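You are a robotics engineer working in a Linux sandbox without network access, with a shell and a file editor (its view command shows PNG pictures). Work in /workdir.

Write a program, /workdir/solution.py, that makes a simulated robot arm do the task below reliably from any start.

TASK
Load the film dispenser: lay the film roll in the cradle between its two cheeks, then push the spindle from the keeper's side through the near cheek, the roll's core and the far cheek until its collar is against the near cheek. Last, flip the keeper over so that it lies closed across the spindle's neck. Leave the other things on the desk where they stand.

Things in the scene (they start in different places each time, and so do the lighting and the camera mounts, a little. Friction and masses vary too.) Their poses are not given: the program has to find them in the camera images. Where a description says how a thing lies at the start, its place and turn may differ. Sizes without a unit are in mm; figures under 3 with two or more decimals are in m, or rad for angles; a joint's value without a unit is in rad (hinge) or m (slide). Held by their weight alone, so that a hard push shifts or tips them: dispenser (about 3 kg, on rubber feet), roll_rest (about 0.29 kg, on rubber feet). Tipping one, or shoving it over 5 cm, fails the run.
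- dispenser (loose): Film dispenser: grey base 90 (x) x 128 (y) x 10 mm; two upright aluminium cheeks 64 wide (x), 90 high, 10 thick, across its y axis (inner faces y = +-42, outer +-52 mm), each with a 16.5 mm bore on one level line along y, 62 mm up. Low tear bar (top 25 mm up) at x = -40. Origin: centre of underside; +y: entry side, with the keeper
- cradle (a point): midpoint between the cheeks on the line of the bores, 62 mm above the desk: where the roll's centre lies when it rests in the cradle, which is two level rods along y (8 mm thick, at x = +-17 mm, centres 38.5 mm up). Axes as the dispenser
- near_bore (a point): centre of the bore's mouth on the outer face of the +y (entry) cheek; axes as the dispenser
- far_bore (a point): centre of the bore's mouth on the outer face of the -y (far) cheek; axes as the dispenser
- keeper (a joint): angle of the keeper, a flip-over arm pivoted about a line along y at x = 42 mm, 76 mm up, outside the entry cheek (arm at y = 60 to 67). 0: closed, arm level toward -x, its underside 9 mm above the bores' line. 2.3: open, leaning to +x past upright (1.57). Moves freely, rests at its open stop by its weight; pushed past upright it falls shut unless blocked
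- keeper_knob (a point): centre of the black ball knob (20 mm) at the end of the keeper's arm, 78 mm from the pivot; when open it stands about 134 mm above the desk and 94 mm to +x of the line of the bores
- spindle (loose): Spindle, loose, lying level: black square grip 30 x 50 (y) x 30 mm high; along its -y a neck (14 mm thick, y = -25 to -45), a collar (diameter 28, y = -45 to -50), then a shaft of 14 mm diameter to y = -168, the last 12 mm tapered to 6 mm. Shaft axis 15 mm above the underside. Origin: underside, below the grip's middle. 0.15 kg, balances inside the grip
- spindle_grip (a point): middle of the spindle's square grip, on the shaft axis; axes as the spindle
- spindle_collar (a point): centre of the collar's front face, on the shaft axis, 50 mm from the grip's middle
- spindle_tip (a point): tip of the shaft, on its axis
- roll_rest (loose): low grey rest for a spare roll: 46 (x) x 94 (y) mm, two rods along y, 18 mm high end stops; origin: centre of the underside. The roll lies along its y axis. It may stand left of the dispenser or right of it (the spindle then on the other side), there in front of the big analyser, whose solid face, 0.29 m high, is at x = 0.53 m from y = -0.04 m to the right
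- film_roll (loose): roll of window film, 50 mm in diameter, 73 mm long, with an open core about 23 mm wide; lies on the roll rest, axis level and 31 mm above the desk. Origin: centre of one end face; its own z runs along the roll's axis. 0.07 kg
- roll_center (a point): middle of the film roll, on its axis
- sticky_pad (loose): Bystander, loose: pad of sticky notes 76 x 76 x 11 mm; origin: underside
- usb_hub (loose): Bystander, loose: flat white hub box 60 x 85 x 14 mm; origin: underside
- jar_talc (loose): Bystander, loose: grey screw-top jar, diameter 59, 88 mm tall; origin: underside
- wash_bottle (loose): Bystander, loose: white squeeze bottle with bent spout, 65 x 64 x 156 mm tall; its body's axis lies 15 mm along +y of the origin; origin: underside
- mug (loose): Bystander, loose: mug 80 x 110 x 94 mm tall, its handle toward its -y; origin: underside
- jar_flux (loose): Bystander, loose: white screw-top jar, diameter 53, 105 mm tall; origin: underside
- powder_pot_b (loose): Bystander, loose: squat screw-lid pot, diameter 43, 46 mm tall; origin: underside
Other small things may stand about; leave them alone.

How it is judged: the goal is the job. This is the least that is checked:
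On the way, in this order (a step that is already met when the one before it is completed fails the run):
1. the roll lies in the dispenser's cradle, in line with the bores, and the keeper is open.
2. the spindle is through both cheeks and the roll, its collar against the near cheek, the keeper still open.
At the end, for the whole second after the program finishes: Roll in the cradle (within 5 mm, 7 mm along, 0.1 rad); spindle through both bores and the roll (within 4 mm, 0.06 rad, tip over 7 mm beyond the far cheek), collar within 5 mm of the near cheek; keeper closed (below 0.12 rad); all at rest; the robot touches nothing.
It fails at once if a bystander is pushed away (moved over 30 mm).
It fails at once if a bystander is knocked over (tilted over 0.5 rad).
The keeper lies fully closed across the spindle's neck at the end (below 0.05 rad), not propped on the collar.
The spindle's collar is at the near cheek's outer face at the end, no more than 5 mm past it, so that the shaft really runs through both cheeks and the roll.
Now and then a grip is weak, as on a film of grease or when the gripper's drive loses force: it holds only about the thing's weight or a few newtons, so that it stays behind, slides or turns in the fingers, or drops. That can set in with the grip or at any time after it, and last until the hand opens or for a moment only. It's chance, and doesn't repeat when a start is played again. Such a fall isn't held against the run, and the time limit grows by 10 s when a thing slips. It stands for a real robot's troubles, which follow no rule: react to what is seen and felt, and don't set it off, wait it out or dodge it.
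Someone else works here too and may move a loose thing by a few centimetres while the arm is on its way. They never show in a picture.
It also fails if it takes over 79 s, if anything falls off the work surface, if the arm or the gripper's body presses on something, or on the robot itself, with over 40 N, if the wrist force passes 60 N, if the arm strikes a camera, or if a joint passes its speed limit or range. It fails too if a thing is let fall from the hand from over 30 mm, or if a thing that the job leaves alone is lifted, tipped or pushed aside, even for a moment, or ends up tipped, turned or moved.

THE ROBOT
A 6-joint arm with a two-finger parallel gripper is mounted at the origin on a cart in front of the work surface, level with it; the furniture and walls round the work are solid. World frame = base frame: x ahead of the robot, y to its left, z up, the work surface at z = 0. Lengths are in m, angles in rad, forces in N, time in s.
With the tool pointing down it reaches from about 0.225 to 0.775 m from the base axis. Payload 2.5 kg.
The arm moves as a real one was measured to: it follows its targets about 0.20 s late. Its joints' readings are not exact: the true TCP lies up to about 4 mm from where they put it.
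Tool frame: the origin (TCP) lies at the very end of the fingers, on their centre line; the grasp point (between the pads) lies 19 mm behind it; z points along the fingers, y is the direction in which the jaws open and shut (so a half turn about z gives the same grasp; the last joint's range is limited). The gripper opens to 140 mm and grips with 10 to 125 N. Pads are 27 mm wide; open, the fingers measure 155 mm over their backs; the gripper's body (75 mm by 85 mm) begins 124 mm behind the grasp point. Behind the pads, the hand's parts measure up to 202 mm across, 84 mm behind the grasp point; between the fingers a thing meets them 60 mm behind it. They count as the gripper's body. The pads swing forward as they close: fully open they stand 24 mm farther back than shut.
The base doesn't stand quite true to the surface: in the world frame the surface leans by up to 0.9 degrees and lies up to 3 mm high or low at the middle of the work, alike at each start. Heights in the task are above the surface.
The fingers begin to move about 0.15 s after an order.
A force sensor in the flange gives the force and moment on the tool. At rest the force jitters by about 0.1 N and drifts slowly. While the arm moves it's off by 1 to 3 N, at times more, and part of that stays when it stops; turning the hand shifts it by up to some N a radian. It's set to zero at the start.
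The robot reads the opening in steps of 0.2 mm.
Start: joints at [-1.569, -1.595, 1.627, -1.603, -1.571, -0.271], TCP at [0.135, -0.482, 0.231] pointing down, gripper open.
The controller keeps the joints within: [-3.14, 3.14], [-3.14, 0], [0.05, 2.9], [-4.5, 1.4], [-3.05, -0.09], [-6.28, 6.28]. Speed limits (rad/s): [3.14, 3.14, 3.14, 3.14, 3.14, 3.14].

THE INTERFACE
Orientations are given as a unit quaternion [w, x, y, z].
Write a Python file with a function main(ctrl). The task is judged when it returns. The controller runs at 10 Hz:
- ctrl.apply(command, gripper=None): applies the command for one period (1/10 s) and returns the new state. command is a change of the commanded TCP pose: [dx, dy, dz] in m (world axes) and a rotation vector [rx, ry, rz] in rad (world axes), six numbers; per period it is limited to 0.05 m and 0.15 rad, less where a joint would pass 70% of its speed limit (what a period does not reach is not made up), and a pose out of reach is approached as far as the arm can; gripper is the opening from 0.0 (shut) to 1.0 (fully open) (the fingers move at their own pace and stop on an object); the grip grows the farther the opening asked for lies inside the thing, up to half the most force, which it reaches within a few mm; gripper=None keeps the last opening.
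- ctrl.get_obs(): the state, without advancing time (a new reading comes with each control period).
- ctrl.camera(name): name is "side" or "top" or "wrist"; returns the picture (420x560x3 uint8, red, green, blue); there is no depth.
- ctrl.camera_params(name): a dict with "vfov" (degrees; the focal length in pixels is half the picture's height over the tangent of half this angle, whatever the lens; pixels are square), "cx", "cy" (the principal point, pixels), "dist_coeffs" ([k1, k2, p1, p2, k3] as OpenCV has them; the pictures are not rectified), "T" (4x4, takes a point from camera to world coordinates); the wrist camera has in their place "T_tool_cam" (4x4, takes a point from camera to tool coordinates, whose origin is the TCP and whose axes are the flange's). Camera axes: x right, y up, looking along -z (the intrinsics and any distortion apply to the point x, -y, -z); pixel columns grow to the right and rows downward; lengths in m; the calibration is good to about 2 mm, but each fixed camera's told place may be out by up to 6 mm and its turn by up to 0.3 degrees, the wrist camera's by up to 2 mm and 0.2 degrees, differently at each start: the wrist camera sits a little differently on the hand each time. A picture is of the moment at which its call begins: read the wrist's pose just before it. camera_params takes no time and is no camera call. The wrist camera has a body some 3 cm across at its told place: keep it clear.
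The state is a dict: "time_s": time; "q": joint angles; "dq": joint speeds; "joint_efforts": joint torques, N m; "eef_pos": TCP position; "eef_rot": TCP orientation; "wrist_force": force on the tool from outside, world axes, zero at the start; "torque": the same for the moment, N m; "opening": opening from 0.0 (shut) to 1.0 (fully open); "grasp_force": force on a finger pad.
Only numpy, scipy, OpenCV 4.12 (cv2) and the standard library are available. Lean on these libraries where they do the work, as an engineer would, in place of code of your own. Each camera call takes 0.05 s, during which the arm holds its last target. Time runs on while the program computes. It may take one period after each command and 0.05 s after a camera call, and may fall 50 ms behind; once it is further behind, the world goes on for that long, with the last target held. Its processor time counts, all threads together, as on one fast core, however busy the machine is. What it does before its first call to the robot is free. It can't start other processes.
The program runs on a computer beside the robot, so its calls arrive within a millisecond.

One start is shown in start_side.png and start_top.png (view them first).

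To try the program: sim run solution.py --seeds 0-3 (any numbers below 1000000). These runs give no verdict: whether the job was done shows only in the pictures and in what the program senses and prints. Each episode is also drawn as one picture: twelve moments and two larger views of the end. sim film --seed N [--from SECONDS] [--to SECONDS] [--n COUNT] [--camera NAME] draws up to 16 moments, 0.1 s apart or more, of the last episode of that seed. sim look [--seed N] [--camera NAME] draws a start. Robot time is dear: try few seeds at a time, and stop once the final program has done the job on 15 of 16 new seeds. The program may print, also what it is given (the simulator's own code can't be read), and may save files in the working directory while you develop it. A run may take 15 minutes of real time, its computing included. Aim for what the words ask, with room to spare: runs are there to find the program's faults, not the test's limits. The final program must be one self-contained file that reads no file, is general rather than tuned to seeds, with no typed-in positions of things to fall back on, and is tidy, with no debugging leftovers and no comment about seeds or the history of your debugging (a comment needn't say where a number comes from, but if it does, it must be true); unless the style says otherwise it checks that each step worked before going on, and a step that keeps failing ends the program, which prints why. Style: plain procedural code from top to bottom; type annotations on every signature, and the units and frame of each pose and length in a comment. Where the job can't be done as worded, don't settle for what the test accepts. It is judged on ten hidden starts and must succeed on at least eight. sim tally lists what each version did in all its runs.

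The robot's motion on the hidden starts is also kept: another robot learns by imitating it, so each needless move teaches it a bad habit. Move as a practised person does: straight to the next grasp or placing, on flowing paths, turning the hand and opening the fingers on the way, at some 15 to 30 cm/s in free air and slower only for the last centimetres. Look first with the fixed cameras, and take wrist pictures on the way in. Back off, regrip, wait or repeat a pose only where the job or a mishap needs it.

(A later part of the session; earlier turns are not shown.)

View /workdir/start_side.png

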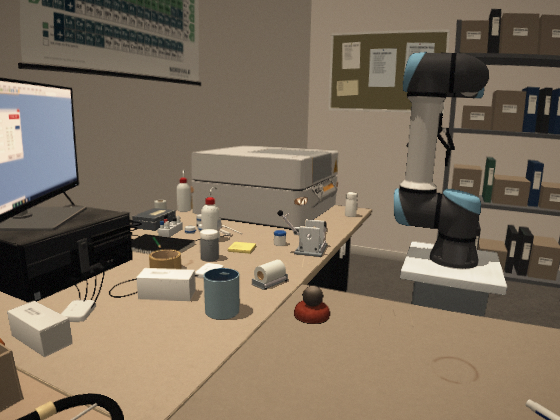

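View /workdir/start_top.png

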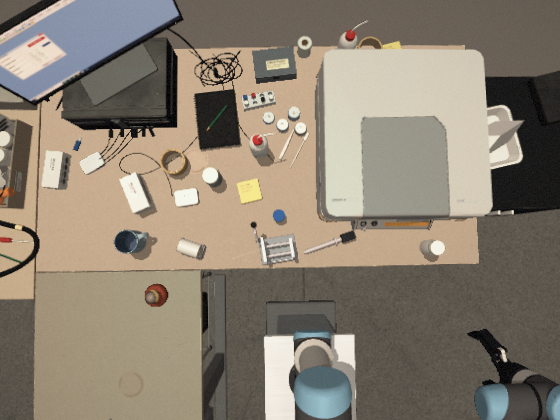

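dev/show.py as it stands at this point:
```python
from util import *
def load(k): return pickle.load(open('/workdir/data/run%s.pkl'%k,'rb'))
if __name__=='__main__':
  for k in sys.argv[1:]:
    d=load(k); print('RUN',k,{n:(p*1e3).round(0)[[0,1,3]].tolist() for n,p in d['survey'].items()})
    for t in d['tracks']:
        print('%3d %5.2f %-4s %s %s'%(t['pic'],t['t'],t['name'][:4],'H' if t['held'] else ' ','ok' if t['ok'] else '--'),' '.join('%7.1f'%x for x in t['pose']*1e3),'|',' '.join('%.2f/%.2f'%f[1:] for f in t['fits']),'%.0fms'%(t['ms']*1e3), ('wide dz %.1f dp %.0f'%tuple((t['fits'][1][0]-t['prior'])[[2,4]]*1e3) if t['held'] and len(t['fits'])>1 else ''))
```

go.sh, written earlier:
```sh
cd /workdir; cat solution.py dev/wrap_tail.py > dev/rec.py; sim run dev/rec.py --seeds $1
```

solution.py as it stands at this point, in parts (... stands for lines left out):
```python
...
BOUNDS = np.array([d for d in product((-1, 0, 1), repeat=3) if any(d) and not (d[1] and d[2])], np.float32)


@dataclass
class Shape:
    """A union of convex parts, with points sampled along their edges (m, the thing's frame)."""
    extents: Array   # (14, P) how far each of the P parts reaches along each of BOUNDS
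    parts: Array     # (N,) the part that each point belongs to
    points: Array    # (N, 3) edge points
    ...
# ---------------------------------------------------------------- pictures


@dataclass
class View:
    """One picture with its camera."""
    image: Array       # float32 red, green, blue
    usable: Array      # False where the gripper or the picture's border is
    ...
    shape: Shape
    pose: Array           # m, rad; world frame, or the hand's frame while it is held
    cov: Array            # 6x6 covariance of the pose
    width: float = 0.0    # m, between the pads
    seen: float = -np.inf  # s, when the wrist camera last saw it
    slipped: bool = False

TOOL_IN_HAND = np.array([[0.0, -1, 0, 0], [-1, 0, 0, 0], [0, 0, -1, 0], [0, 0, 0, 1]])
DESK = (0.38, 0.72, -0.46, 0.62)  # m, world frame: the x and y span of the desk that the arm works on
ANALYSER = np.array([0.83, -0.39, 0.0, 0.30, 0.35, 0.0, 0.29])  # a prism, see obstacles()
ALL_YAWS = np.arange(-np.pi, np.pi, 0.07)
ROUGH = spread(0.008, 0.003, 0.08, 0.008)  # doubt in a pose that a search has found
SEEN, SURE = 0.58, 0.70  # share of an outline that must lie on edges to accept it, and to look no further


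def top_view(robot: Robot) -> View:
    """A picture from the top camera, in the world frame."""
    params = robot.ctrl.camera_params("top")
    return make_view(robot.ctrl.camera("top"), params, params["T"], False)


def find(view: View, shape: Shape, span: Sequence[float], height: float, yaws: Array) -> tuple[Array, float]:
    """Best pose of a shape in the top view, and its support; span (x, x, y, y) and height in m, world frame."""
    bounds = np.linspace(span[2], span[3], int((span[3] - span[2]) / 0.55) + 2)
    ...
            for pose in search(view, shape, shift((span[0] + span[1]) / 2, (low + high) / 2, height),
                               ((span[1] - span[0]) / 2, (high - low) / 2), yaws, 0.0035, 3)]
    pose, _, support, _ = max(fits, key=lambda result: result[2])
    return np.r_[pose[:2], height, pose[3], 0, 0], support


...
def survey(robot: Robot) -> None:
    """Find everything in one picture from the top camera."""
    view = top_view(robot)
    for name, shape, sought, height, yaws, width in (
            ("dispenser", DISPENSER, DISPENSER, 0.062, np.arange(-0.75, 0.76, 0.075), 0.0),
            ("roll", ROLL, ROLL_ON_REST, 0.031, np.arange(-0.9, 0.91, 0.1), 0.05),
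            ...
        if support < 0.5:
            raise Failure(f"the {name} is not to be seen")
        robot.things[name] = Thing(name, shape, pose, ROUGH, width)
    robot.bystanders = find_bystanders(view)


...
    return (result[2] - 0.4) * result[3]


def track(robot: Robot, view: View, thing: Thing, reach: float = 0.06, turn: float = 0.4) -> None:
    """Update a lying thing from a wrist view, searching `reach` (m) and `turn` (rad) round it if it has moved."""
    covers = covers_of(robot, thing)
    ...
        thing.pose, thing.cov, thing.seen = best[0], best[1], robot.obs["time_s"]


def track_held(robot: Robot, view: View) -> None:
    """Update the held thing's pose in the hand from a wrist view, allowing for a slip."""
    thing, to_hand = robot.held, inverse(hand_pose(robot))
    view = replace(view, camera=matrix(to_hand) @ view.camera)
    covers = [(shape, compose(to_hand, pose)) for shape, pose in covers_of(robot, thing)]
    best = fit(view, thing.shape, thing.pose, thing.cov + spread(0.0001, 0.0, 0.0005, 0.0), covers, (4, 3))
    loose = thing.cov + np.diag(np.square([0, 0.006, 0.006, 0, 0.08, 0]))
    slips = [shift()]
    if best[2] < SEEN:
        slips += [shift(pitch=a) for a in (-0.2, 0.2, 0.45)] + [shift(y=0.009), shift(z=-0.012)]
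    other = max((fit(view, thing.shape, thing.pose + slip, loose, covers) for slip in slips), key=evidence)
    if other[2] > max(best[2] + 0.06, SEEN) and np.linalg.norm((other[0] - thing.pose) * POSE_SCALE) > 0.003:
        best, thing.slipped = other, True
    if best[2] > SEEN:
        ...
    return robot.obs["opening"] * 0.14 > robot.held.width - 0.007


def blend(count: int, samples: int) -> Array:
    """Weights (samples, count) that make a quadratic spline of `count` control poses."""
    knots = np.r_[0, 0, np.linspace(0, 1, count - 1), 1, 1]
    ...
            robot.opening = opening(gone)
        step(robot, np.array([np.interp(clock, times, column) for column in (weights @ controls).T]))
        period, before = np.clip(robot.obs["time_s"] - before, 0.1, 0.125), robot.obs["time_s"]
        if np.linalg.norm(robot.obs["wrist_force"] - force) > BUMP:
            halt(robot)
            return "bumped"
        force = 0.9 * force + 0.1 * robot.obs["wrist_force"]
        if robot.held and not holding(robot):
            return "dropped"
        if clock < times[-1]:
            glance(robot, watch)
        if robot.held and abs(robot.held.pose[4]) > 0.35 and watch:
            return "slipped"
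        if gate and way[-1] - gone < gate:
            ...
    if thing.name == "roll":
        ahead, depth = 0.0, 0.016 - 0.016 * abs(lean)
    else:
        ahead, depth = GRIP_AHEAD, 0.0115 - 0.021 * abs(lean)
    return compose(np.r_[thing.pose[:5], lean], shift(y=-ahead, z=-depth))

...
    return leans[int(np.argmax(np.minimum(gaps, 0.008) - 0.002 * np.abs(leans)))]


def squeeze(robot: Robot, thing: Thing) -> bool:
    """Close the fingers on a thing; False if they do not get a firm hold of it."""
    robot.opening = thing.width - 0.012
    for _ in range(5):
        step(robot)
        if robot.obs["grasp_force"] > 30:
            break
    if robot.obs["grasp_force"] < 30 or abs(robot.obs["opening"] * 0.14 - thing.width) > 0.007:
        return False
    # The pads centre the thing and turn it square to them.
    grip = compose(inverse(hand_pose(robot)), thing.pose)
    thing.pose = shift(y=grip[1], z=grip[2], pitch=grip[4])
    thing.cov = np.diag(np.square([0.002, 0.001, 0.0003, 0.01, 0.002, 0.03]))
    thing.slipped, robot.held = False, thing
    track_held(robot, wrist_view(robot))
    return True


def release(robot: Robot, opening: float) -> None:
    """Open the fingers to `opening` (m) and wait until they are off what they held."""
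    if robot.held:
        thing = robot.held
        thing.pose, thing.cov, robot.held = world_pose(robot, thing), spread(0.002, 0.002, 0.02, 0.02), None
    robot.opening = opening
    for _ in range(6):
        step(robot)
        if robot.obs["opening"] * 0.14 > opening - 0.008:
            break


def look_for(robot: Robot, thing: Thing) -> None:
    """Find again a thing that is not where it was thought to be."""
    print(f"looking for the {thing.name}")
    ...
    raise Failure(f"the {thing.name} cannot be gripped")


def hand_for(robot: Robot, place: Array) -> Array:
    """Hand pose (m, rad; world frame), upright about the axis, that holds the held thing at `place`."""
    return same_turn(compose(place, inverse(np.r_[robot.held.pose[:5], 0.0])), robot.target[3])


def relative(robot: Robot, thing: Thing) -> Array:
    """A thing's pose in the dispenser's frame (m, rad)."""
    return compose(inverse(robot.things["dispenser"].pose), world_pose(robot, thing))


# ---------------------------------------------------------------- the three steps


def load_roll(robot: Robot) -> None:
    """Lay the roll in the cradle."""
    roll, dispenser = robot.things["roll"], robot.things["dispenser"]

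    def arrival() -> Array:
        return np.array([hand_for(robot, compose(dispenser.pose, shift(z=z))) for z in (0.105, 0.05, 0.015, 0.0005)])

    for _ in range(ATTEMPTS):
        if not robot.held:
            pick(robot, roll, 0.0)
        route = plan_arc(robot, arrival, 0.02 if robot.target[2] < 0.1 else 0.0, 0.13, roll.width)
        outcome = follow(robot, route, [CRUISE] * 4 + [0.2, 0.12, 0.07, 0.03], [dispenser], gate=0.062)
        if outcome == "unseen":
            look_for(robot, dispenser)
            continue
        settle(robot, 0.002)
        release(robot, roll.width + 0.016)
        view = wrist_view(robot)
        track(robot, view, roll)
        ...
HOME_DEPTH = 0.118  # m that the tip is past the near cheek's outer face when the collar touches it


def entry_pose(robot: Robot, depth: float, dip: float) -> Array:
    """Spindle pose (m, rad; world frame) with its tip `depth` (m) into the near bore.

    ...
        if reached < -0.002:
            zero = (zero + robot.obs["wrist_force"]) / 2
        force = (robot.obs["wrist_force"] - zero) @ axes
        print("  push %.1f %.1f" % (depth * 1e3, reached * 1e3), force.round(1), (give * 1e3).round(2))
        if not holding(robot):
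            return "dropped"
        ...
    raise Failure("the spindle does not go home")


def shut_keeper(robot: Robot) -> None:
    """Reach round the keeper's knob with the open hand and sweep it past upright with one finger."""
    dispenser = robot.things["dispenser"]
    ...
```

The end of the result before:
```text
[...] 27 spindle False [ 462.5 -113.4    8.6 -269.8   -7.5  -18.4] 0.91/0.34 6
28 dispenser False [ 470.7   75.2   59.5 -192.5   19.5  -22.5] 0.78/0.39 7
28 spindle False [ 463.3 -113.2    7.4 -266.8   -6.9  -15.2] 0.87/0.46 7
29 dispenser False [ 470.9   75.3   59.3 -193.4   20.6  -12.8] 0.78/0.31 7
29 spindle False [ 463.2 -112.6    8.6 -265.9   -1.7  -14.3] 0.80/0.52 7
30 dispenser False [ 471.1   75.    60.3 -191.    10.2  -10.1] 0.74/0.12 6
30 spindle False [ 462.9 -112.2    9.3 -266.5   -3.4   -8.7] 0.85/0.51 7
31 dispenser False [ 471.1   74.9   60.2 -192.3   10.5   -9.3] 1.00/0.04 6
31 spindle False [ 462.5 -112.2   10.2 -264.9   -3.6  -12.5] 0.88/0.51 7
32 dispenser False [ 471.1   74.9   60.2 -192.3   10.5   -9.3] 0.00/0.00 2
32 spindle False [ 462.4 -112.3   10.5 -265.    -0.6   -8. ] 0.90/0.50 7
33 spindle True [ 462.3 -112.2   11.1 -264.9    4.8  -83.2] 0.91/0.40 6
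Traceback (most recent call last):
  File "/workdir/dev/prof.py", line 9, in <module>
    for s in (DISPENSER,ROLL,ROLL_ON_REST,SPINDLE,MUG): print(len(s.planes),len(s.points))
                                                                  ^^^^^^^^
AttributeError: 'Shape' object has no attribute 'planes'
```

```bash
cd /workdir; python3 - <<'E'
s=open('solution.py').read()
def rep(a,b):
    global s
    assert s.count(a)>=1,a
    s=s.replace(a,b)
def between(a,b,new):
    global s
    i=s.index(a); j=s.index(b,i) if b else len(s); s=s[:i]+new+s[j:]
between('    width: float = 0.0    # m, between','\n\n@dataclass\nclass Robot','''    height: float         # m, of its origin when it lies on the desk
    width: float          # m, between the pads
    sure: float           # support (see fit) above which it need not be searched for
    seen: float = -np.inf  # s, when the wrist camera last saw it
    slipped: bool = False  # whether it has moved in the present grip
    picked: Array | None = None  # where it lay when last gripped (m, rad; world frame)
''')
between("SEEN, SURE =","\n\n\ndef top_view","SEEN = 0.52  # support (see fit) from which a picture is trusted")
rep("ANALYSER = np","DESK_SLOPE = np.array([0.012, 0.009])  # rise of the desk per m of world x and y: the base stands a little askew\nANALYSER = np")
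rep("    return np.r_[pose[:2], height, pose[3], 0, 0], support","    return on_slope(np.r_[pose[:2], height, pose[3:]]), support")
rep("def find(view",'''def on_slope(pose: Array) -> Array:
    """The pose (m, rad; world frame) with the pitch and roll that the desk gives a thing."""
    cos, sin = np.cos(pose[3]), np.sin(pose[3])
    return np.r_[pose[:4], DESK_SLOPE @ [-sin, cos], -DESK_SLOPE @ [cos, sin]]


def on_desk(robot: Robot, thing: Thing, pose: Array) -> Array:
    """The pose (m, rad; world frame) lowered until the thing lies on the desk that the dispenser stands on."""
    dispenser = robot.things["dispenser"]
    level = dispenser.pose[2] - dispenser.height + DESK_SLOPE @ (pose[:2] - dispenser.pose[:2])
    return on_slope(np.r_[pose[:2], level + thing.height, pose[3:]])


def find(view''')
between("    for name, shape, sought, height","    robot.bystanders =",'''    dispenser = Thing("dispenser", DISPENSER, shift(), ROUGH, height=0.062, width=0.0, sure=0.56)
    roll = Thing("roll", ROLL, shift(), ROUGH, height=0.025, width=0.05, sure=0.68)
    spindle = Thing("spindle", SPINDLE, shift(), ROUGH, height=0.015, width=0.03, sure=0.72)
    for thing, shape, height, yaws in ((dispenser, DISPENSER, dispenser.height, np.arange(-0.72, 0.73, 0.08)),
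                                       (roll, ROLL_ON_REST, 0.031, np.arange(-0.9, 0.91, 0.1)),
                                       (spindle, SPINDLE, spindle.height, ALL_YAWS)):
        thing.pose, support = find(view, shape, DESK, height, yaws)
        if support < SEEN:
            raise Failure(f"the {thing.name} is not to be seen")
        robot.things[thing.name] = thing
''')
rep("ROUGH = spread(0.008, 0.003, 0.08, 0.008)","ROUGH = spread(0.008, 0.003, 0.08, 0.003)")
between("def track(robot","def track_held",'''def track(robot: Robot, view: View, thing: Thing) -> None:
    """Update a lying thing from a wrist view, searching round it in case someone has moved it."""
    covers = covers_of(robot, thing)
    cov = thing.cov + spread(0.0004, 0.0002, 0.002, 0.0002)
    best = fit(view, thing.shape, thing.pose, cov, covers)
    if best[2] < thing.sure and best[3] > 0.15:
        cell = 0.006 * (view.camera[2, 3] - thing.pose[2])
        yaws = thing.pose[3] + np.arange(-0.4, 0.41, 0.08)
        for pose in search(view, thing.shape, thing.pose, (0.06, 0.06), yaws, cell, 2, covers):
            other = fit(view, thing.shape, pose, cov + spread(0.008, 0.0005, 0.06, 0.0), covers, (4, 3))
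            if other[2] > thing.sure and evidence(other) > max(1.25 * evidence(best), 0.05):
                best = other
    if best[2] > SEEN and best[3] > 0.15:
        thing.pose, thing.cov, thing.seen = best[0], best[1], robot.obs["time_s"]


def sight(robot: Robot, thing: Thing, guesses: Sequence[Array]) -> bool:
    """Look for a thing in a wrist picture, at the guessed poses (m, rad; world frame) and on the desk round them."""
    view, covers = wrist_view(robot), covers_of(robot, thing)
    centre = on_desk(robot, thing, guesses[0])
    yaws = ALL_YAWS if thing.name == "spindle" else centre[3] + np.arange(-1.6, 1.6, 0.08)
    found = search(view, thing.shape, centre, (0.13, 0.13), yaws, 0.007 * (view.camera[2, 3] - centre[2]), 4, covers)
    cov = spread(0.01, 0.003, 0.1, 0.003) if thing.name == "dispenser" else spread(0.01, 0.006, 0.1, 0.06)
    best = max((fit(view, thing.shape, pose, cov, covers, (8, 5, 3)) for pose in [*guesses, *found]), key=evidence)
    if best[2] < thing.sure - 0.04 or best[3] < 0.18:
        return False
    thing.pose, thing.cov, thing.seen = best[0], 4 * best[1], robot.obs["time_s"]
    return True


''')
rep('''    best = fit(view, thing.shape, thing.pose, thing.cov + spread(0.0001, 0.0, 0.0005, 0.0), covers, (4, 3))
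    loose = thing.cov + np.diag(np.square([0, 0.006, 0.006, 0, 0.08, 0]))
''','''    play = np.diag(np.square([0, 0.006, 0.006, 0, 0.08, 0]))  # the ways in which a thing can move between the pads
    cov = thing.cov + spread(0.0001, 0.0, 0.0005, 0.0) + thing.slipped * play / 100
    best = fit(view, thing.shape, thing.pose, cov, covers, (4, 3))
''')
rep("    if best[2] < SEEN:\n        slips","    if best[2] < thing.sure:\n        slips")
rep("thing.pose + slip, loose, covers)","thing.pose + slip, cov + play, covers)")
rep("max(best[2] + 0.06, SEEN)","max(best[2] + 0.08, thing.sure - 0.04)")
rep('''        if np.linalg.norm(robot.obs["wrist_force"] - force) > BUMP:''','''        felt = robot.obs["wrist_force"]
        if np.linalg.norm(felt - force) > BUMP and np.linalg.norm(felt) > np.linalg.norm(force):''')
rep('''0.1 * robot.obs["wrist_force"]''','''0.1 * felt''')
rep("        if robot.held and abs(robot.held.pose[4]) > 0.35 and watch:","        if robot.held and watch and askew(robot.held):")
rep("def blend(",'''def askew(thing: Thing) -> bool:
    """Whether a held thing has slid or turned too far in the fingers to be fitted."""
    return not (-0.2 < thing.pose[4] < 0.3 and -0.015 < thing.pose[1] < 0.012)


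def blend(''')
rep("0.0115 - 0.021 * abs(lean)","0.0105 - 0.02 * abs(lean)")
between("def squeeze","def release",'''def squeeze(robot: Robot, thing: Thing) -> bool:
    """Close the fingers on a thing; False if they do not get a firm hold of it."""
    lying = on_desk(robot, thing, thing.pose)
    if thing.name == "spindle" and abs(lying[2] - thing.pose[2]) < 0.005 and abs(lying[4] - thing.pose[4]) < 0.05:
        thing.pose = lying  # the desk gives its height better than its own edges do
    start = robot.target
    grip = compose(inverse(start), thing.pose)
    if thing.name == "spindle" and abs(start[5]) > 0.03:
        # Leaning pads tip the square grip onto an edge: close softly and rise with it.
        extra = thing.width * np.sin(abs(start[5]))
        for share in (0.0, 0.4, 0.7, 1.0):
            robot.opening = thing.width + (1 - share) * extra - share * 0.0005
            step(robot, start + shift(z=share * (extra / 2 + 0.001)))
    robot.opening = thing.width - 0.012
    for _ in range(5):
        step(robot)
        if robot.obs["grasp_force"] > 30:
            break
    if robot.obs["grasp_force"] < 30 or abs(robot.obs["opening"] * 0.14 - thing.width) > 0.007:
        return False
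    # The pads centre the thing and turn it square to them.
    thing.picked, thing.pose = thing.pose, shift(y=grip[1], z=grip[2], pitch=grip[4])
    thing.cov = np.diag(np.square([0.002, 0.001, 0.0002, 0.01, 0.001, 0.1]))
    thing.slipped, robot.held = False, thing
    track_held(robot, wrist_view(robot))
    return True


''')
between("def look_for","def hand_for",'''def look_for(robot: Robot, thing: Thing, guesses: Sequence[Array]) -> None:
    """Find a thing again, starting from guessed poses (m, rad; world frame) and backing off only as needed."""
    for attempt in range(ATTEMPTS + 1):
        settle(robot, 0.0005)
        if sight(robot, thing, guesses):
            return
        if attempt == 0:
            line(robot, along(robot.target, z=max(0.03, 0.2 - robot.target[2])), 0.2)
            continue
        pose, support = find(top_view(robot), thing.shape, DESK, thing.height, ALL_YAWS)
        if support > 0.66:
            guesses = [pose, *guesses]
            lookout = along(shift(*pose[:2], 0.22, robot.target[3]), y=0.08)
            lookout[0] = min(lookout[0], 0.43 if lookout[1] < 0.08 else 0.62)  # short of the analyser
        else:
            lookout = shift(0.29, robot.target[1] / 2, 0.24, robot.target[3])  # out of the top camera's way
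        follow(robot, plan_arc(robot, lambda: np.array([lookout] * 2), 0.0, 0.2, robot.opening), [CRUISE] * 6)
    raise Failure(f"the {thing.name} cannot be found")


def pick(robot: Robot, thing: Thing, rise: float = 0.0, passing: Sequence[Thing] = ()) -> None:
    """Go to a thing and grip it, first leaving `rise` (m) along the fingers and watching `passing` too."""
    opening = thing.width + 0.016
    for _ in range(ATTEMPTS):
        if thing.name == "roll" and abs(wrap(thing.pose[3])) > np.pi / 2:
            thing.pose = compose(thing.pose, shift(yaw=np.pi))
        away = (same_turn(grasp_pose(thing, 0.0), robot.target[3]) - robot.target) * POSE_SCALE
        above = min(0.13, 0.02 + 2 * np.linalg.norm(away[[0, 1, 3]]))  # m, where the last descent begins
        lean = choose_lean(robot, thing, opening)
        chosen_at = thing.pose

        def arrival() -> Array:
            nonlocal lean, chosen_at
            if np.linalg.norm(thing.pose[:2] - chosen_at[:2]) > 0.002:
                lean, chosen_at = choose_lean(robot, thing, opening), thing.pose
            return np.array([along(grasp_pose(thing, lean), z=share * above) for share in (1, 0.45, 0.15, 0)])

        leaving = robot.opening
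        route = plan_arc(robot, arrival, rise, above + 0.01, max(opening, leaving) if rise else opening)
        outcome = follow(robot, route, [CRUISE] * 5 + [0.16, 0.08, 0.05], [*passing, thing],
                         lambda gone: leaving if gone < rise else opening, gate=0.05)
        if outcome == "done":
            settle(robot, 0.003)
            if squeeze(robot, thing):
                return
            outcome = "no firm hold"
            release(robot, opening)
        elif outcome == "bumped":
            line(robot, along(robot.target, z=0.04), 0.15)
        print(f"picking the {thing.name}: {outcome}")
        look_for(robot, thing, [thing.pose])
        rise, passing = 0.0, ()
    raise Failure(f"the {thing.name} cannot be gripped")


''')
rep('''def hand_for(robot: Robot, place: Array) -> Array:
    """Hand pose (m, rad; world frame), upright about the axis, that holds the held thing at `place`."""
    return same_turn(compose(place, inverse(np.r_[robot.held.pose[:5], 0.0])), robot.target[3])
''','''def hand_for(robot: Robot, place: Array) -> Array:
    """Hand pose that holds the held thing's axis at `place` and leans about it as `place` does (m, rad; world frame)."""
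    return same_turn(compose(place, inverse(np.r_[robot.held.pose[:5], 0.0])), robot.target[3])


def carry(robot: Robot, arrival: Callable[[], Array], speeds: Sequence[float], watch: Sequence[Thing] = (),
          end_speed: float = 0.0, gate: float = 0.0) -> str:
    """Take the held thing on an arc that ends with the hand poses of arrival(); the rest is as for follow()."""
    route = plan_arc(robot, arrival, 0.02 if robot.target[2] < 0.1 else 0.0, 0.13, robot.held.width)
    return follow(robot, route, [CRUISE] * 4 + list(speeds), watch, end_speed=end_speed, gate=gate)


def recover(robot: Robot, thing: Thing, outcome: str) -> None:
    """After a mishap with a held thing, get back to knowing where it and the dispenser are."""
    print(f"carrying the {thing.name}: {outcome}")
    dispenser = robot.things["dispenser"]
    if outcome == "bumped":
        line(robot, along(robot.target, z=0.03), 0.1)
    if outcome in ("bumped", "unseen") and holding(robot):
        look_for(robot, dispenser, [dispenser.pose])
        return
    if outcome == "slipped":  # put it back, to grip it afresh
        place = np.r_[thing.picked[:5], choose_lean(robot, replace(thing, pose=thing.picked), thing.width + 0.016)]
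        carry(robot, lambda: np.array([hand_for(robot, place + shift(z=z)) for z in (0.08, 0.03, 0.001)]),
              [0.2, 0.08, 0.03])
        settle(robot, 0.002)
    release(robot, thing.width + 0.016)
    tipped = [compose(thing.pose, shift(z=0.12 * pitch, pitch=pitch)) for pitch in (-0.1, -0.22)]
    look_for(robot, thing, [thing.pose, thing.picked, *(tipped if thing.name == "spindle" else [dispenser.pose])])
''')
between("def load_roll","TIP = ",'''def in_cradle(robot: Robot) -> bool:
    """Whether the roll, as last seen, lies in the cradle."""
    x, y, z, yaw, pitch, _ = relative(robot, robot.things["roll"])
    return abs(x) < 0.005 and abs(y) < 0.008 and abs(z) < 0.008 and abs(wrap(yaw, np.pi)) < 0.1 and abs(pitch) < 0.12


def load_roll(robot: Robot) -> None:
    """Lay the roll in the cradle."""
    roll, dispenser = robot.things["roll"], robot.things["dispenser"]

    def arrival() -> Array:
        return np.array([hand_for(robot, along(dispenser.pose, z=z)) for z in (0.105, 0.05, 0.015, 0.0)])

    for _ in range(ATTEMPTS + 1):
        if not robot.held:
            pick(robot, roll)
        outcome = carry(robot, arrival, [0.2, 0.12, 0.07, 0.03], [dispenser], gate=0.062)
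        if outcome == "done":
            settle(robot, 0.002)
            release(robot, roll.width + 0.016)
            roll.pose, _, support, _ = fit(wrist_view(robot), ROLL, roll.pose, roll.cov, covers_of(robot, roll))
            print("roll", relative(robot, roll), support)
            outcome = "done" if support > 0.4 and in_cradle(robot) else "not seated"
        if outcome != "done":
            recover(robot, roll, outcome)
        if not robot.held and in_cradle(robot):
            roll.pose = along(dispenser.pose, y=relative(robot, roll)[1])
            return
    raise Failure("the roll does not get into the cradle")


''')
between("def entry_pose","def shut_keeper",'''def tip_depth(robot: Robot) -> float:
    """How far (m) the spindle's tip is past the near cheek's outer face; -inf if it is not at the bores."""
    spindle = relative(robot, robot.things["spindle"])
    depth = CHEEK - compose(spindle, shift(y=-TIP))[1]
    mouth = compose(spindle, shift(y=max(depth, 0.0) - TIP))
    lined_up = np.hypot(mouth[0], mouth[2]) < 0.012 and abs(spindle[3]) < 0.3 and -0.03 < depth < HOME_DEPTH + 0.01
    return depth if lined_up else -np.inf


def entry_pose(robot: Robot, depth: float, dip: float, trim: Array) -> Array:
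    """Hand pose (m, rad; world frame) that has the spindle's tip `depth` (m) into the near bore.

    The spindle enters pitched tip down by `dip` (rad) and levels out once its taper is in.
    trim: a correction of its line at the near bore (m, rad; the dispenser's frame).
    """
    bore = shift(y=CHEEK - 0.003, pitch=dip * np.clip((0.03 - depth) / 0.02, 0, 1)) + trim
    return hand_for(robot, compose(compose(robot.things["dispenser"].pose, bore), shift(y=TIP + 0.003 - depth)))


def choose_dip(robot: Robot) -> float:
    """The least dip (rad) with which the spindle's grip clears the bystanders on the way into the bore."""
    dips = np.array([0.0, 0.1, 0.2, 0.28])
    poses = np.array([entry_pose(robot, depth, dip, shift()) for dip in dips for depth in (-0.02, 0.0, 0.01)])
    gaps = clearance(poses, hand_points(robot.held.width, robot.held), np.array(robot.bystanders + [ANALYSER]))
    return dips[int(np.argmax(np.minimum(gaps.reshape(-1, 3).min(axis=1), 0.01) - 0.002 * dips))]


def push_home(robot: Robot, depth: float, dip: float, trim: Array) -> str:
    """Push the held spindle in from `depth` (m), yielding sideways; dip and trim are as for entry_pose().

    Returns "done", or why it stopped: "blocked", "dropped" or "slipped".
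    """
    dispenser = robot.things["dispenser"]
    axes, trim = matrix(dispenser.pose)[:3, :3], trim.copy()
    zero = robot.obs["wrist_force"]
    while depth < HOME_DEPTH + 0.004:
        # Slowly where the tip enters each bore and where the collar lands.
        depth += 0.1 * np.interp(depth, [-0.004, 0.008, 0.022, 0.074, 0.090, 0.108, 0.116],
                                 [0.03, 0.025, 0.09, 0.09, 0.03, 0.035, 0.01])
        step(robot, entry_pose(robot, depth, dip, trim))
        reached = tip_depth(robot)
        if reached < -0.002:
            zero = (zero + robot.obs["wrist_force"]) / 2
        force = (robot.obs["wrist_force"] - zero) @ axes  # N, the dispenser's frame
        REC.setdefault("push", []).append((depth, reached, force, trim.copy()))
        if not holding(robot):
            return "dropped"
        landed = reached > HOME_DEPTH - 0.003
        if force[1] > (4.0 if landed else 9.0) or np.linalg.norm(force) > 25:
            step(robot, hand_pose(robot))
            return "done" if landed else "blocked"
        sideways = (force - np.clip(force, -0.8, 0.8)) * [1, 0, 1]
        trim[:3] += np.clip(0.00012 * sideways, -0.0006, 0.0006)
        glance(robot, [dispenser])
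        if askew(robot.held):
            return "slipped"
    return "done"


def load_spindle(robot: Robot) -> None:
    """Push the spindle through the cheeks and the roll until its collar is against the near cheek."""
    spindle, dispenser = robot.things["spindle"], robot.things["dispenser"]
    pick(robot, spindle, 0.045, [dispenser])
    trim, blocks = shift(), 0
    for _ in range(2 * ATTEMPTS):
        if not robot.held:
            pick(robot, spindle)
            trim, blocks = shift(), 0
        dip, depth = choose_dip(robot), tip_depth(robot)

        def arrival() -> Array:
            back, near, end = (entry_pose(robot, d, dip, trim) for d in (-0.024, -0.018, -0.007))
            return np.array([back + shift(z=0.07), back, near, end])

        if np.isfinite(depth):
            outcome = line(robot, entry_pose(robot, depth, dip, trim), 0.05)
            settle(robot, 0.001)
        else:
            outcome, depth = carry(robot, arrival, [CRUISE, 0.1, 0.05, 0.03], [dispenser], 0.03, 0.012), -0.007
        if outcome == "done":
            outcome = push_home(robot, depth, dip, trim)
        depth = tip_depth(robot)
        if outcome in ("blocked", "bumped") and np.isfinite(depth):
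            # Height is what the pictures tell least well: draw back, then aim lower or higher.
            print(f"the spindle is blocked {depth / MM:.0f} mm in")
            line(robot, along(robot.target, y=0.009), 0.05)
            blocks += 1
            aim = (0.0035, -0.0035, 0.007, -0.007)[(blocks - 1) % 4]
            trim = shift(z=aim) if depth < 0.03 else shift(pitch=-aim / 0.11)
        elif outcome == "done" or (outcome == "slipped" and depth > 0.045):
            release(robot, spindle.width + 0.02)
            view = wrist_view(robot)
            track(robot, view, dispenser)
            track(robot, view, spindle)
            print("spindle", outcome, dip, relative(robot, spindle), tip_depth(robot))
            if spindle.seen < robot.obs["time_s"]:
                recover(robot, spindle, "not seated")
        else:
            if outcome == "slipped" and np.isfinite(depth):
                line(robot, compose(shift(*matrix(dispenser.pose)[:3, 1] * (depth + 0.015)), robot.target), 0.08)
            recover(robot, spindle, outcome)
        if not robot.held and tip_depth(robot) > HOME_DEPTH - 0.002:
            return
    raise Failure("the spindle does not go home")


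''')
open('solution.py','w').write(s)
E
cat >> dev/show.py <<'E'
    if 'push' in d:
        for dp,re,f,tr in d['push'][::2]: print('   push %.1f %.1f'%(dp*1e3,re*1e3),f.round(1),(tr[[0,2]]*1e3).round(2))
E
bash dev/go.sh 2-3; python3 dev/show.py 1 | tail -90
```

```text
seed 2: ran (23.24 s, 0.44 s of it while the program computed)
  peaks (forces smoothed over 0.04 s; joint_speed as a share of its limit): {'wrist_N': 32.4, 'joint_speed': 0.32}; upsets: ['spindle was moved 19 mm at 8.5 s']
  printed:
    roll [-0.0009 -0.0018  0.0017 -0.0063 -0.0347  0.0465] 0.5324532426712193
    spindle done 0.0 [-0.0001  0.1027 -0.0037  0.0057 -0.004   0.0562] 0.11728467818717436
    keeper bumped [(0.4900238622769455, np.float64(0.1531733485008586)), (0.20779658080994565, np.float64(0.28832931661821426))]
    the dispenser is loaded
    record 2
seed 3: ran (18.72 s, 0.92 s of it while the program computed)
  peaks (forces smoothed over 0.04 s; joint_speed as a share of its limit): {'wrist_N': 31.47, 'joint_speed': 0.28}; upsets: ['spindle was moved 25 mm at 5.7 s']
  printed:
    carrying the roll: bumped
    carrying the roll: bumped
    carrying the roll: bumped
    carrying the roll: bumped
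    carrying the roll: bumped
    stopped: the roll does not get into the cradle
    record 1
seed 2 drawn, picture: /workdir/pics/film_5_2.png
seed 3 drawn, picture: /workdir/pics/film_5_3.png
2 run
RUN 1 {'dispenser': [481.0, 166.0, 103.0], 'roll': [437.0, -54.0, -38.0], 'spindle': [535.0, 329.0, -2774.0]}
  1  1.77 roll   --   436.9   -53.8    31.0   -38.3     9.5   -11.6 | 0.00/0.00 0ms 
  2  2.02 roll   --   436.9   -53.8    31.0   -38.3     9.5   -11.6 | 0.69/0.08 4ms 
  3  2.27 roll   --   436.9   -53.8    31.0   -38.3     9.5   -11.6 | 0.82/0.04 4ms 
  4  2.52 roll   ok   441.1   -59.6    30.4   -37.1     9.5   -11.6 | 0.55/0.17 0.52/0.17 0.53/0.19 32ms 
  5  2.77 roll   ok   440.1   -58.9    29.8   -40.8     9.4   -11.6 | 0.57/0.30 0.67/0.30 0.59/0.30 40ms 
  6  3.02 roll   ok   439.9   -58.7    31.0   -43.0     9.3   -11.5 | 0.61/0.30 0.63/0.30 0.62/0.30 44ms 
  7  3.27 roll   ok   439.9   -58.7    31.2   -44.0     9.2   -11.5 | 0.61/0.30 0.61/0.30 0.65/0.30 40ms 
  8  3.52 roll   ok   439.7   -59.0    31.1   -44.6     9.3   -11.5 | 0.59/0.30 0.65/0.30 0.60/0.30 40ms 
  9  4.17 roll H --     0.0     0.0    16.0     0.0     0.0     0.0 | 0.41/0.19 0.44/0.19 0.44/0.19 0.46/0.14 0.38/0.15 0.52/0.18 0.53/0.20 36ms wide dz -0.1 dp -66
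 10  4.42 roll H --     0.0     0.0    16.0     0.0     0.0     0.0 | 0.39/0.20 0.42/0.19 0.43/0.19 0.44/0.14 0.34/0.16 0.51/0.18 0.51/0.19 36ms wide dz 0.7 dp -78
 10  4.42 disp   --   480.5   165.7    62.0   103.0     7.7   -12.9 | 0.00/0.00 4ms 
 11  4.67 roll H --     0.0     0.0    16.0     0.0     0.0     0.0 | 0.28/0.20 0.37/0.20 0.36/0.19 0.27/0.14 0.29/0.14 0.52/0.18 0.36/0.21 36ms wide dz 2.4 dp -126
 11  4.67 disp   --   480.5   165.7    62.0   103.0     7.7   -12.9 | 0.00/0.00 4ms 
 12  4.92 roll H --     0.0     0.0    16.0     0.0     0.0     0.0 | 0.19/0.20 0.27/0.20 0.30/0.20 0.25/0.14 0.27/0.14 0.42/0.18 0.19/0.21 36ms wide dz 4.4 dp -33
 12  4.92 disp   --   480.5   165.7    62.0   103.0     7.7   -12.9 | 0.87/0.11 8ms 
 13  5.17 roll H --     0.0     0.0    16.0     0.0     0.0     0.0 | 0.15/0.19 0.29/0.19 0.29/0.20 0.20/0.14 0.24/0.13 0.50/0.18 0.27/0.20 32ms wide dz 4.4 dp -165
 13  5.17 disp   ok   483.4   172.0    64.8    97.4     7.1   -12.9 | 0.44/0.17 0.81/0.17 0.46/0.25 116ms 
 14  5.38 roll H --     0.0     0.0    16.0     0.0     0.0     0.0 | 0.11/0.18 0.22/0.18 0.20/0.19 0.18/0.12 0.13/0.12 0.53/0.15 0.18/0.20 36ms wide dz -4.5 dp -55
 14  5.38 disp   ok   483.7   172.5    64.4    98.3     6.3   -13.3 | 0.64/0.31 4ms 
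 15  5.62 roll H --     0.0     0.0    16.0     0.0     0.0     0.0 | 0.12/0.17 0.30/0.23 0.26/0.21 0.23/0.12 0.23/0.12 0.58/0.15 0.18/0.18 40ms wide dz -4.5 dp -158
 15  5.62 disp   ok   483.8   172.7    64.1    99.6     6.4   -13.4 | 0.63/0.41 8ms 
 16  5.88 roll H --     0.0     0.0    16.0     0.0     0.0     0.0 | 0.14/0.19 0.36/0.20 0.31/0.20 0.17/0.18 0.30/0.13 0.57/0.18 0.35/0.20 36ms wide dz -3.6 dp -40
 16  5.88 disp   ok   484.1   173.3    63.6   100.8     6.6   -12.9 | 0.84/0.34 4ms 
 17  6.12 roll H --     0.0     0.0    16.0     0.0     0.0     0.0 | 0.20/0.20 0.32/0.21 0.28/0.20 0.34/0.15 0.20/0.14 0.59/0.17 0.36/0.24 40ms wide dz -7.9 dp -135
 17  6.12 disp   ok   484.3   173.6    63.1   103.7     8.4   -12.7 | 0.78/0.45 12ms 
 18  6.38 roll H --     0.0     0.0    16.0     0.0     0.0     0.0 | 0.20/0.19 0.28/0.18 0.30/0.21 0.31/0.14 0.37/0.14 0.56/0.18 0.32/0.17 36ms wide dz -10.5 dp -144
 18  6.38 disp   ok   484.4   173.3    62.8   102.5     9.0   -12.3 | 0.77/0.49 8ms 
 19  6.83 roll H --     0.0     0.0    16.0     0.0     0.0     0.0 | 0.27/0.19 0.30/0.16 0.27/0.19 0.35/0.13 0.39/0.13 0.47/0.18 0.26/0.16 36ms wide dz 4.3 dp -28
 20  7.08 roll H --     0.0     0.0    16.0     0.0     0.0     0.0 | 0.29/0.19 0.28/0.19 0.29/0.20 0.34/0.14 0.32/0.14 0.47/0.18 0.27/0.19 36ms wide dz 13.0 dp -111
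 22  7.85 roll H --     0.0     0.0    16.0     0.0     0.0     0.0 | 0.22/0.19 0.32/0.18 0.21/0.19 0.35/0.13 0.34/0.14 0.47/0.18 0.18/0.21 36ms wide dz -5.1 dp 117
 22  7.85 disp   ok   484.6   173.3    62.0   100.3    11.5   -12.3 | 0.77/0.47 4ms 
 23  8.10 roll H --     0.0     0.0    16.0     0.0     0.0     0.0 | 0.21/0.19 0.26/0.18 0.23/0.19 0.27/0.13 0.28/0.14 0.45/0.18 0.18/0.21 36ms wide dz 0.0 dp 27
 23  8.10 disp   ok   484.6   173.4    62.0   100.2    11.9   -12.8 | 0.78/0.46 4ms 
 24  8.35 roll H --     0.0     0.0    16.0     0.0     0.0     0.0 | 0.20/0.19 0.23/0.19 0.22/0.19 0.26/0.13 0.30/0.15 0.50/0.18 0.17/0.21 32ms wide dz -3.0 dp 71
 24  8.35 disp   ok   484.5   173.4    61.9   100.2    11.9   -12.7 | 0.76/0.47 4ms 
 25  8.60 roll H --     0.0     0.0    16.0     0.0     0.0     0.0 | 0.25/0.19 0.29/0.20 0.31/0.20 0.31/0.13 0.27/0.14 0.50/0.18 0.24/0.17 36ms wide dz 12.1 dp -127
 25  8.60 disp   ok   484.4   173.3    61.9   100.5    12.0   -12.7 | 0.74/0.49 8ms 
 26  9.05 roll H --     0.0     0.0    16.0     0.0     0.0     0.0 | 0.20/0.20 0.38/0.16 0.36/0.18 0.37/0.13 0.29/0.13 0.28/0.21 0.37/0.17 36ms wide dz 9.1 dp 2
 27  9.30 roll H --     0.0     0.0    16.0     0.0     0.0     0.0 | 0.22/0.19 0.31/0.19 0.31/0.19 0.39/0.14 0.30/0.14 0.38/0.21 0.29/0.16 36ms wide dz 16.0 dp -82
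 29 10.08 roll H --     0.0     0.0    16.0     0.0     0.0     0.0 | 0.15/0.19 0.38/0.18 0.28/0.19 0.28/0.13 0.31/0.14 0.36/0.20 0.17/0.21 36ms wide dz 0.7 dp 179
 29 10.08 disp   ok   484.6   173.3    61.9   100.5    12.1   -12.4 | 0.75/0.48 8ms 
 30 10.33 roll H --     0.0     0.0    16.0     0.0     0.0     0.0 | 0.15/0.19 0.39/0.18 0.26/0.19 0.24/0.13 0.23/0.19 0.32/0.20 0.14/0.19 36ms wide dz 0.7 dp 177
 30 10.33 disp   ok   484.5   173.3    62.0   100.5    12.2   -12.6 | 0.76/0.47 8ms 
 31 10.58 roll H --     0.0     0.0    16.0     0.0     0.0     0.0 | 0.14/0.19 0.38/0.18 0.26/0.19 0.24/0.13 0.21/0.19 0.31/0.19 0.33/0.22 36ms wide dz 0.6 dp 176
 31 10.58 disp   ok   484.5   173.5    62.0   101.2    12.2   -12.5 | 0.77/0.47 8ms 
 32 10.83 roll H --     0.0     0.0    16.0     0.0     0.0     0.0 | 0.15/0.19 0.29/0.19 0.28/0.19 0.27/0.13 0.31/0.14 0.38/0.19 0.25/0.19 36ms wide dz 17.1 dp -104
 32 10.83 disp   ok   484.5   173.3    62.0   101.1    12.2   -12.5 | 0.77/0.49 8ms 
 33 11.38 roll H --     0.0     0.0    16.0     0.0     0.0     0.0 | 0.17/0.16 0.38/0.14 0.33/0.15 0.46/0.13 0.20/0.13 0.25/0.22 0.23/0.19 36ms wide dz 7.1 dp 22
 34 11.63 roll H --     0.0     0.0    16.0     0.0     0.0     0.0 | 0.19/0.19 0.33/0.19 0.25/0.19 0.46/0.13 0.30/0.14 0.25/0.22 0.33/0.17 36ms wide dz 12.5 dp -53
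 36 12.46 roll H --     0.0     0.0    16.0     0.0     0.0     0.0 | 0.16/0.21 0.24/0.18 0.23/0.19 0.47/0.13 0.29/0.14 0.21/0.22 0.25/0.22 36ms wide dz 4.7 dp 69
 36 12.46 disp   ok   484.5   173.3    61.9   101.6    12.6   -12.7 | 0.75/0.48 8ms 
 37 12.71 roll H --     0.0     0.0    16.0     0.0     0.0     0.0 | 0.17/0.22 0.35/0.13 0.21/0.19 0.50/0.13 0.21/0.19 0.21/0.22 0.15/0.21 36ms wide dz 3.6 dp 55
 37 12.71 disp   ok   484.5   173.4    61.9   101.3    12.8   -12.7 | 0.77/0.47 8ms 
 38 12.96 roll H --     0.0     0.0    16.0     0.0     0.0     0.0 | 0.19/0.22 0.32/0.13 0.19/0.19 0.49/0.13 0.22/0.19 0.21/0.22 0.34/0.13 36ms wide dz 3.9 dp 41
 38 12.96 disp   ok   484.4   173.4    62.0   102.1    12.8   -12.7 | 0.79/0.47 8ms 
 39 13.21 roll H --     0.0     0.0    16.0     0.0     0.0     0.0 | 0.16/0.20 0.27/0.19 0.24/0.19 0.43/0.13 0.29/0.14 0.25/0.23 0.23/0.19 39ms wide dz 15.2 dp -92
 39 13.21 disp   ok   484.4   173.4    61.9   101.5    12.6   -12.7 | 0.76/0.49 9ms 
 40 13.46 roll H --     0.0     0.0    16.0     0.0     0.0     0.0 | 0.21/0.22 0.38/0.15 0.25/0.19 0.49/0.13 0.32/0.14 0.25/0.22 0.33/0.16 36ms wide dz 6.0 dp 36
 40 13.46 disp   ok   484.4   173.2    62.1   101.3    12.8   -12.4 | 0.74/0.52 4ms 
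 41 13.91 roll H --     0.0     0.0    16.0     0.0     0.0     0.0 | 0.15/0.15 0.42/0.17 0.34/0.17 0.38/0.13 0.17/0.11 0.29/0.18 0.28/0.16 36ms wide dz 12.8 dp -84
 42 14.16 roll H --     0.0     0.0    16.0     0.0     0.0     0.0 | 0.16/0.17 0.34/0.14 0.27/0.14 0.46/0.13 0.20/0.14 0.33/0.18 0.23/0.19 56ms wide dz 6.3 dp -6
 44 14.95 roll H --     0.0     0.0    16.0     0.0     0.0     0.0 | 0.17/0.20 0.30/0.20 0.25/0.19 0.39/0.17 0.29/0.14 0.27/0.18 0.23/0.18 36ms wide dz 9.2 dp -52
 44 14.95 disp   ok   484.5   173.2    62.0   100.6    12.8   -12.8 | 0.76/0.47 8ms 
 45 15.20 roll H --     0.0     0.0    16.0     0.0     0.0     0.0 | 0.16/0.21 0.25/0.19 0.20/0.19 0.37/0.16 0.27/0.14 0.27/0.17 0.24/0.22 36ms wide dz 11.0 dp -78
 45 15.20 disp   ok   484.6   173.3    62.1   100.6    13.1   -12.8 | 0.77/0.47 8ms 
 46 15.45 roll H --     0.0     0.0    16.0     0.0     0.0     0.0 | 0.15/0.21 0.24/0.19 0.19/0.20 0.43/0.13 0.18/0.19 0.27/0.18 0.19/0.20 32ms wide dz -2.2 dp 164
 46 15.45 disp   ok   484.5   173.5    62.1   101.1    13.5   -13.1 | 0.78/0.46 8ms 
 47 15.70 roll H --     0.0     0.0    16.0     0.0     0.0     0.0 | 0.15/0.21 0.28/0.13 0.20/0.19 0.43/0.16 0.19/0.19 0.27/0.18 0.14/0.21 36ms wide dz -1.6 dp 120
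 47 15.70 disp   ok   484.5   173.4    62.0   101.1    13.4   -12.9 | 0.76/0.47 8ms 
 48 15.95 roll H --     0.0     0.0    16.0     0.0     0.0     0.0 | 0.19/0.20 0.30/0.16 0.19/0.19 0.41/0.14 0.33/0.14 0.29/0.18 0.25/0.15 36ms wide dz 9.7 dp -62
 48 15.95 disp   ok   484.4   173.3    62.0   100.6    13.3   -12.8 | 0.74/0.50 8ms 
 49 16.50 roll H --     0.0     0.0    16.0     0.0     0.0     0.0 | 0.23/0.15 0.31/0.17 0.31/0.17 0.38/0.13 0.14/0.09 0.25/0.21 0.23/0.16 36ms wide dz 10.4 dp -77
 50 16.75 roll H --     0.0     0.0    16.0     0.0     0.0     0.0 | 0.22/0.19 0.34/0.14 0.25/0.14 0.45/0.13 0.38/0.17 0.33/0.18 0.24/0.19 36ms wide dz 1.9 dp 35
```

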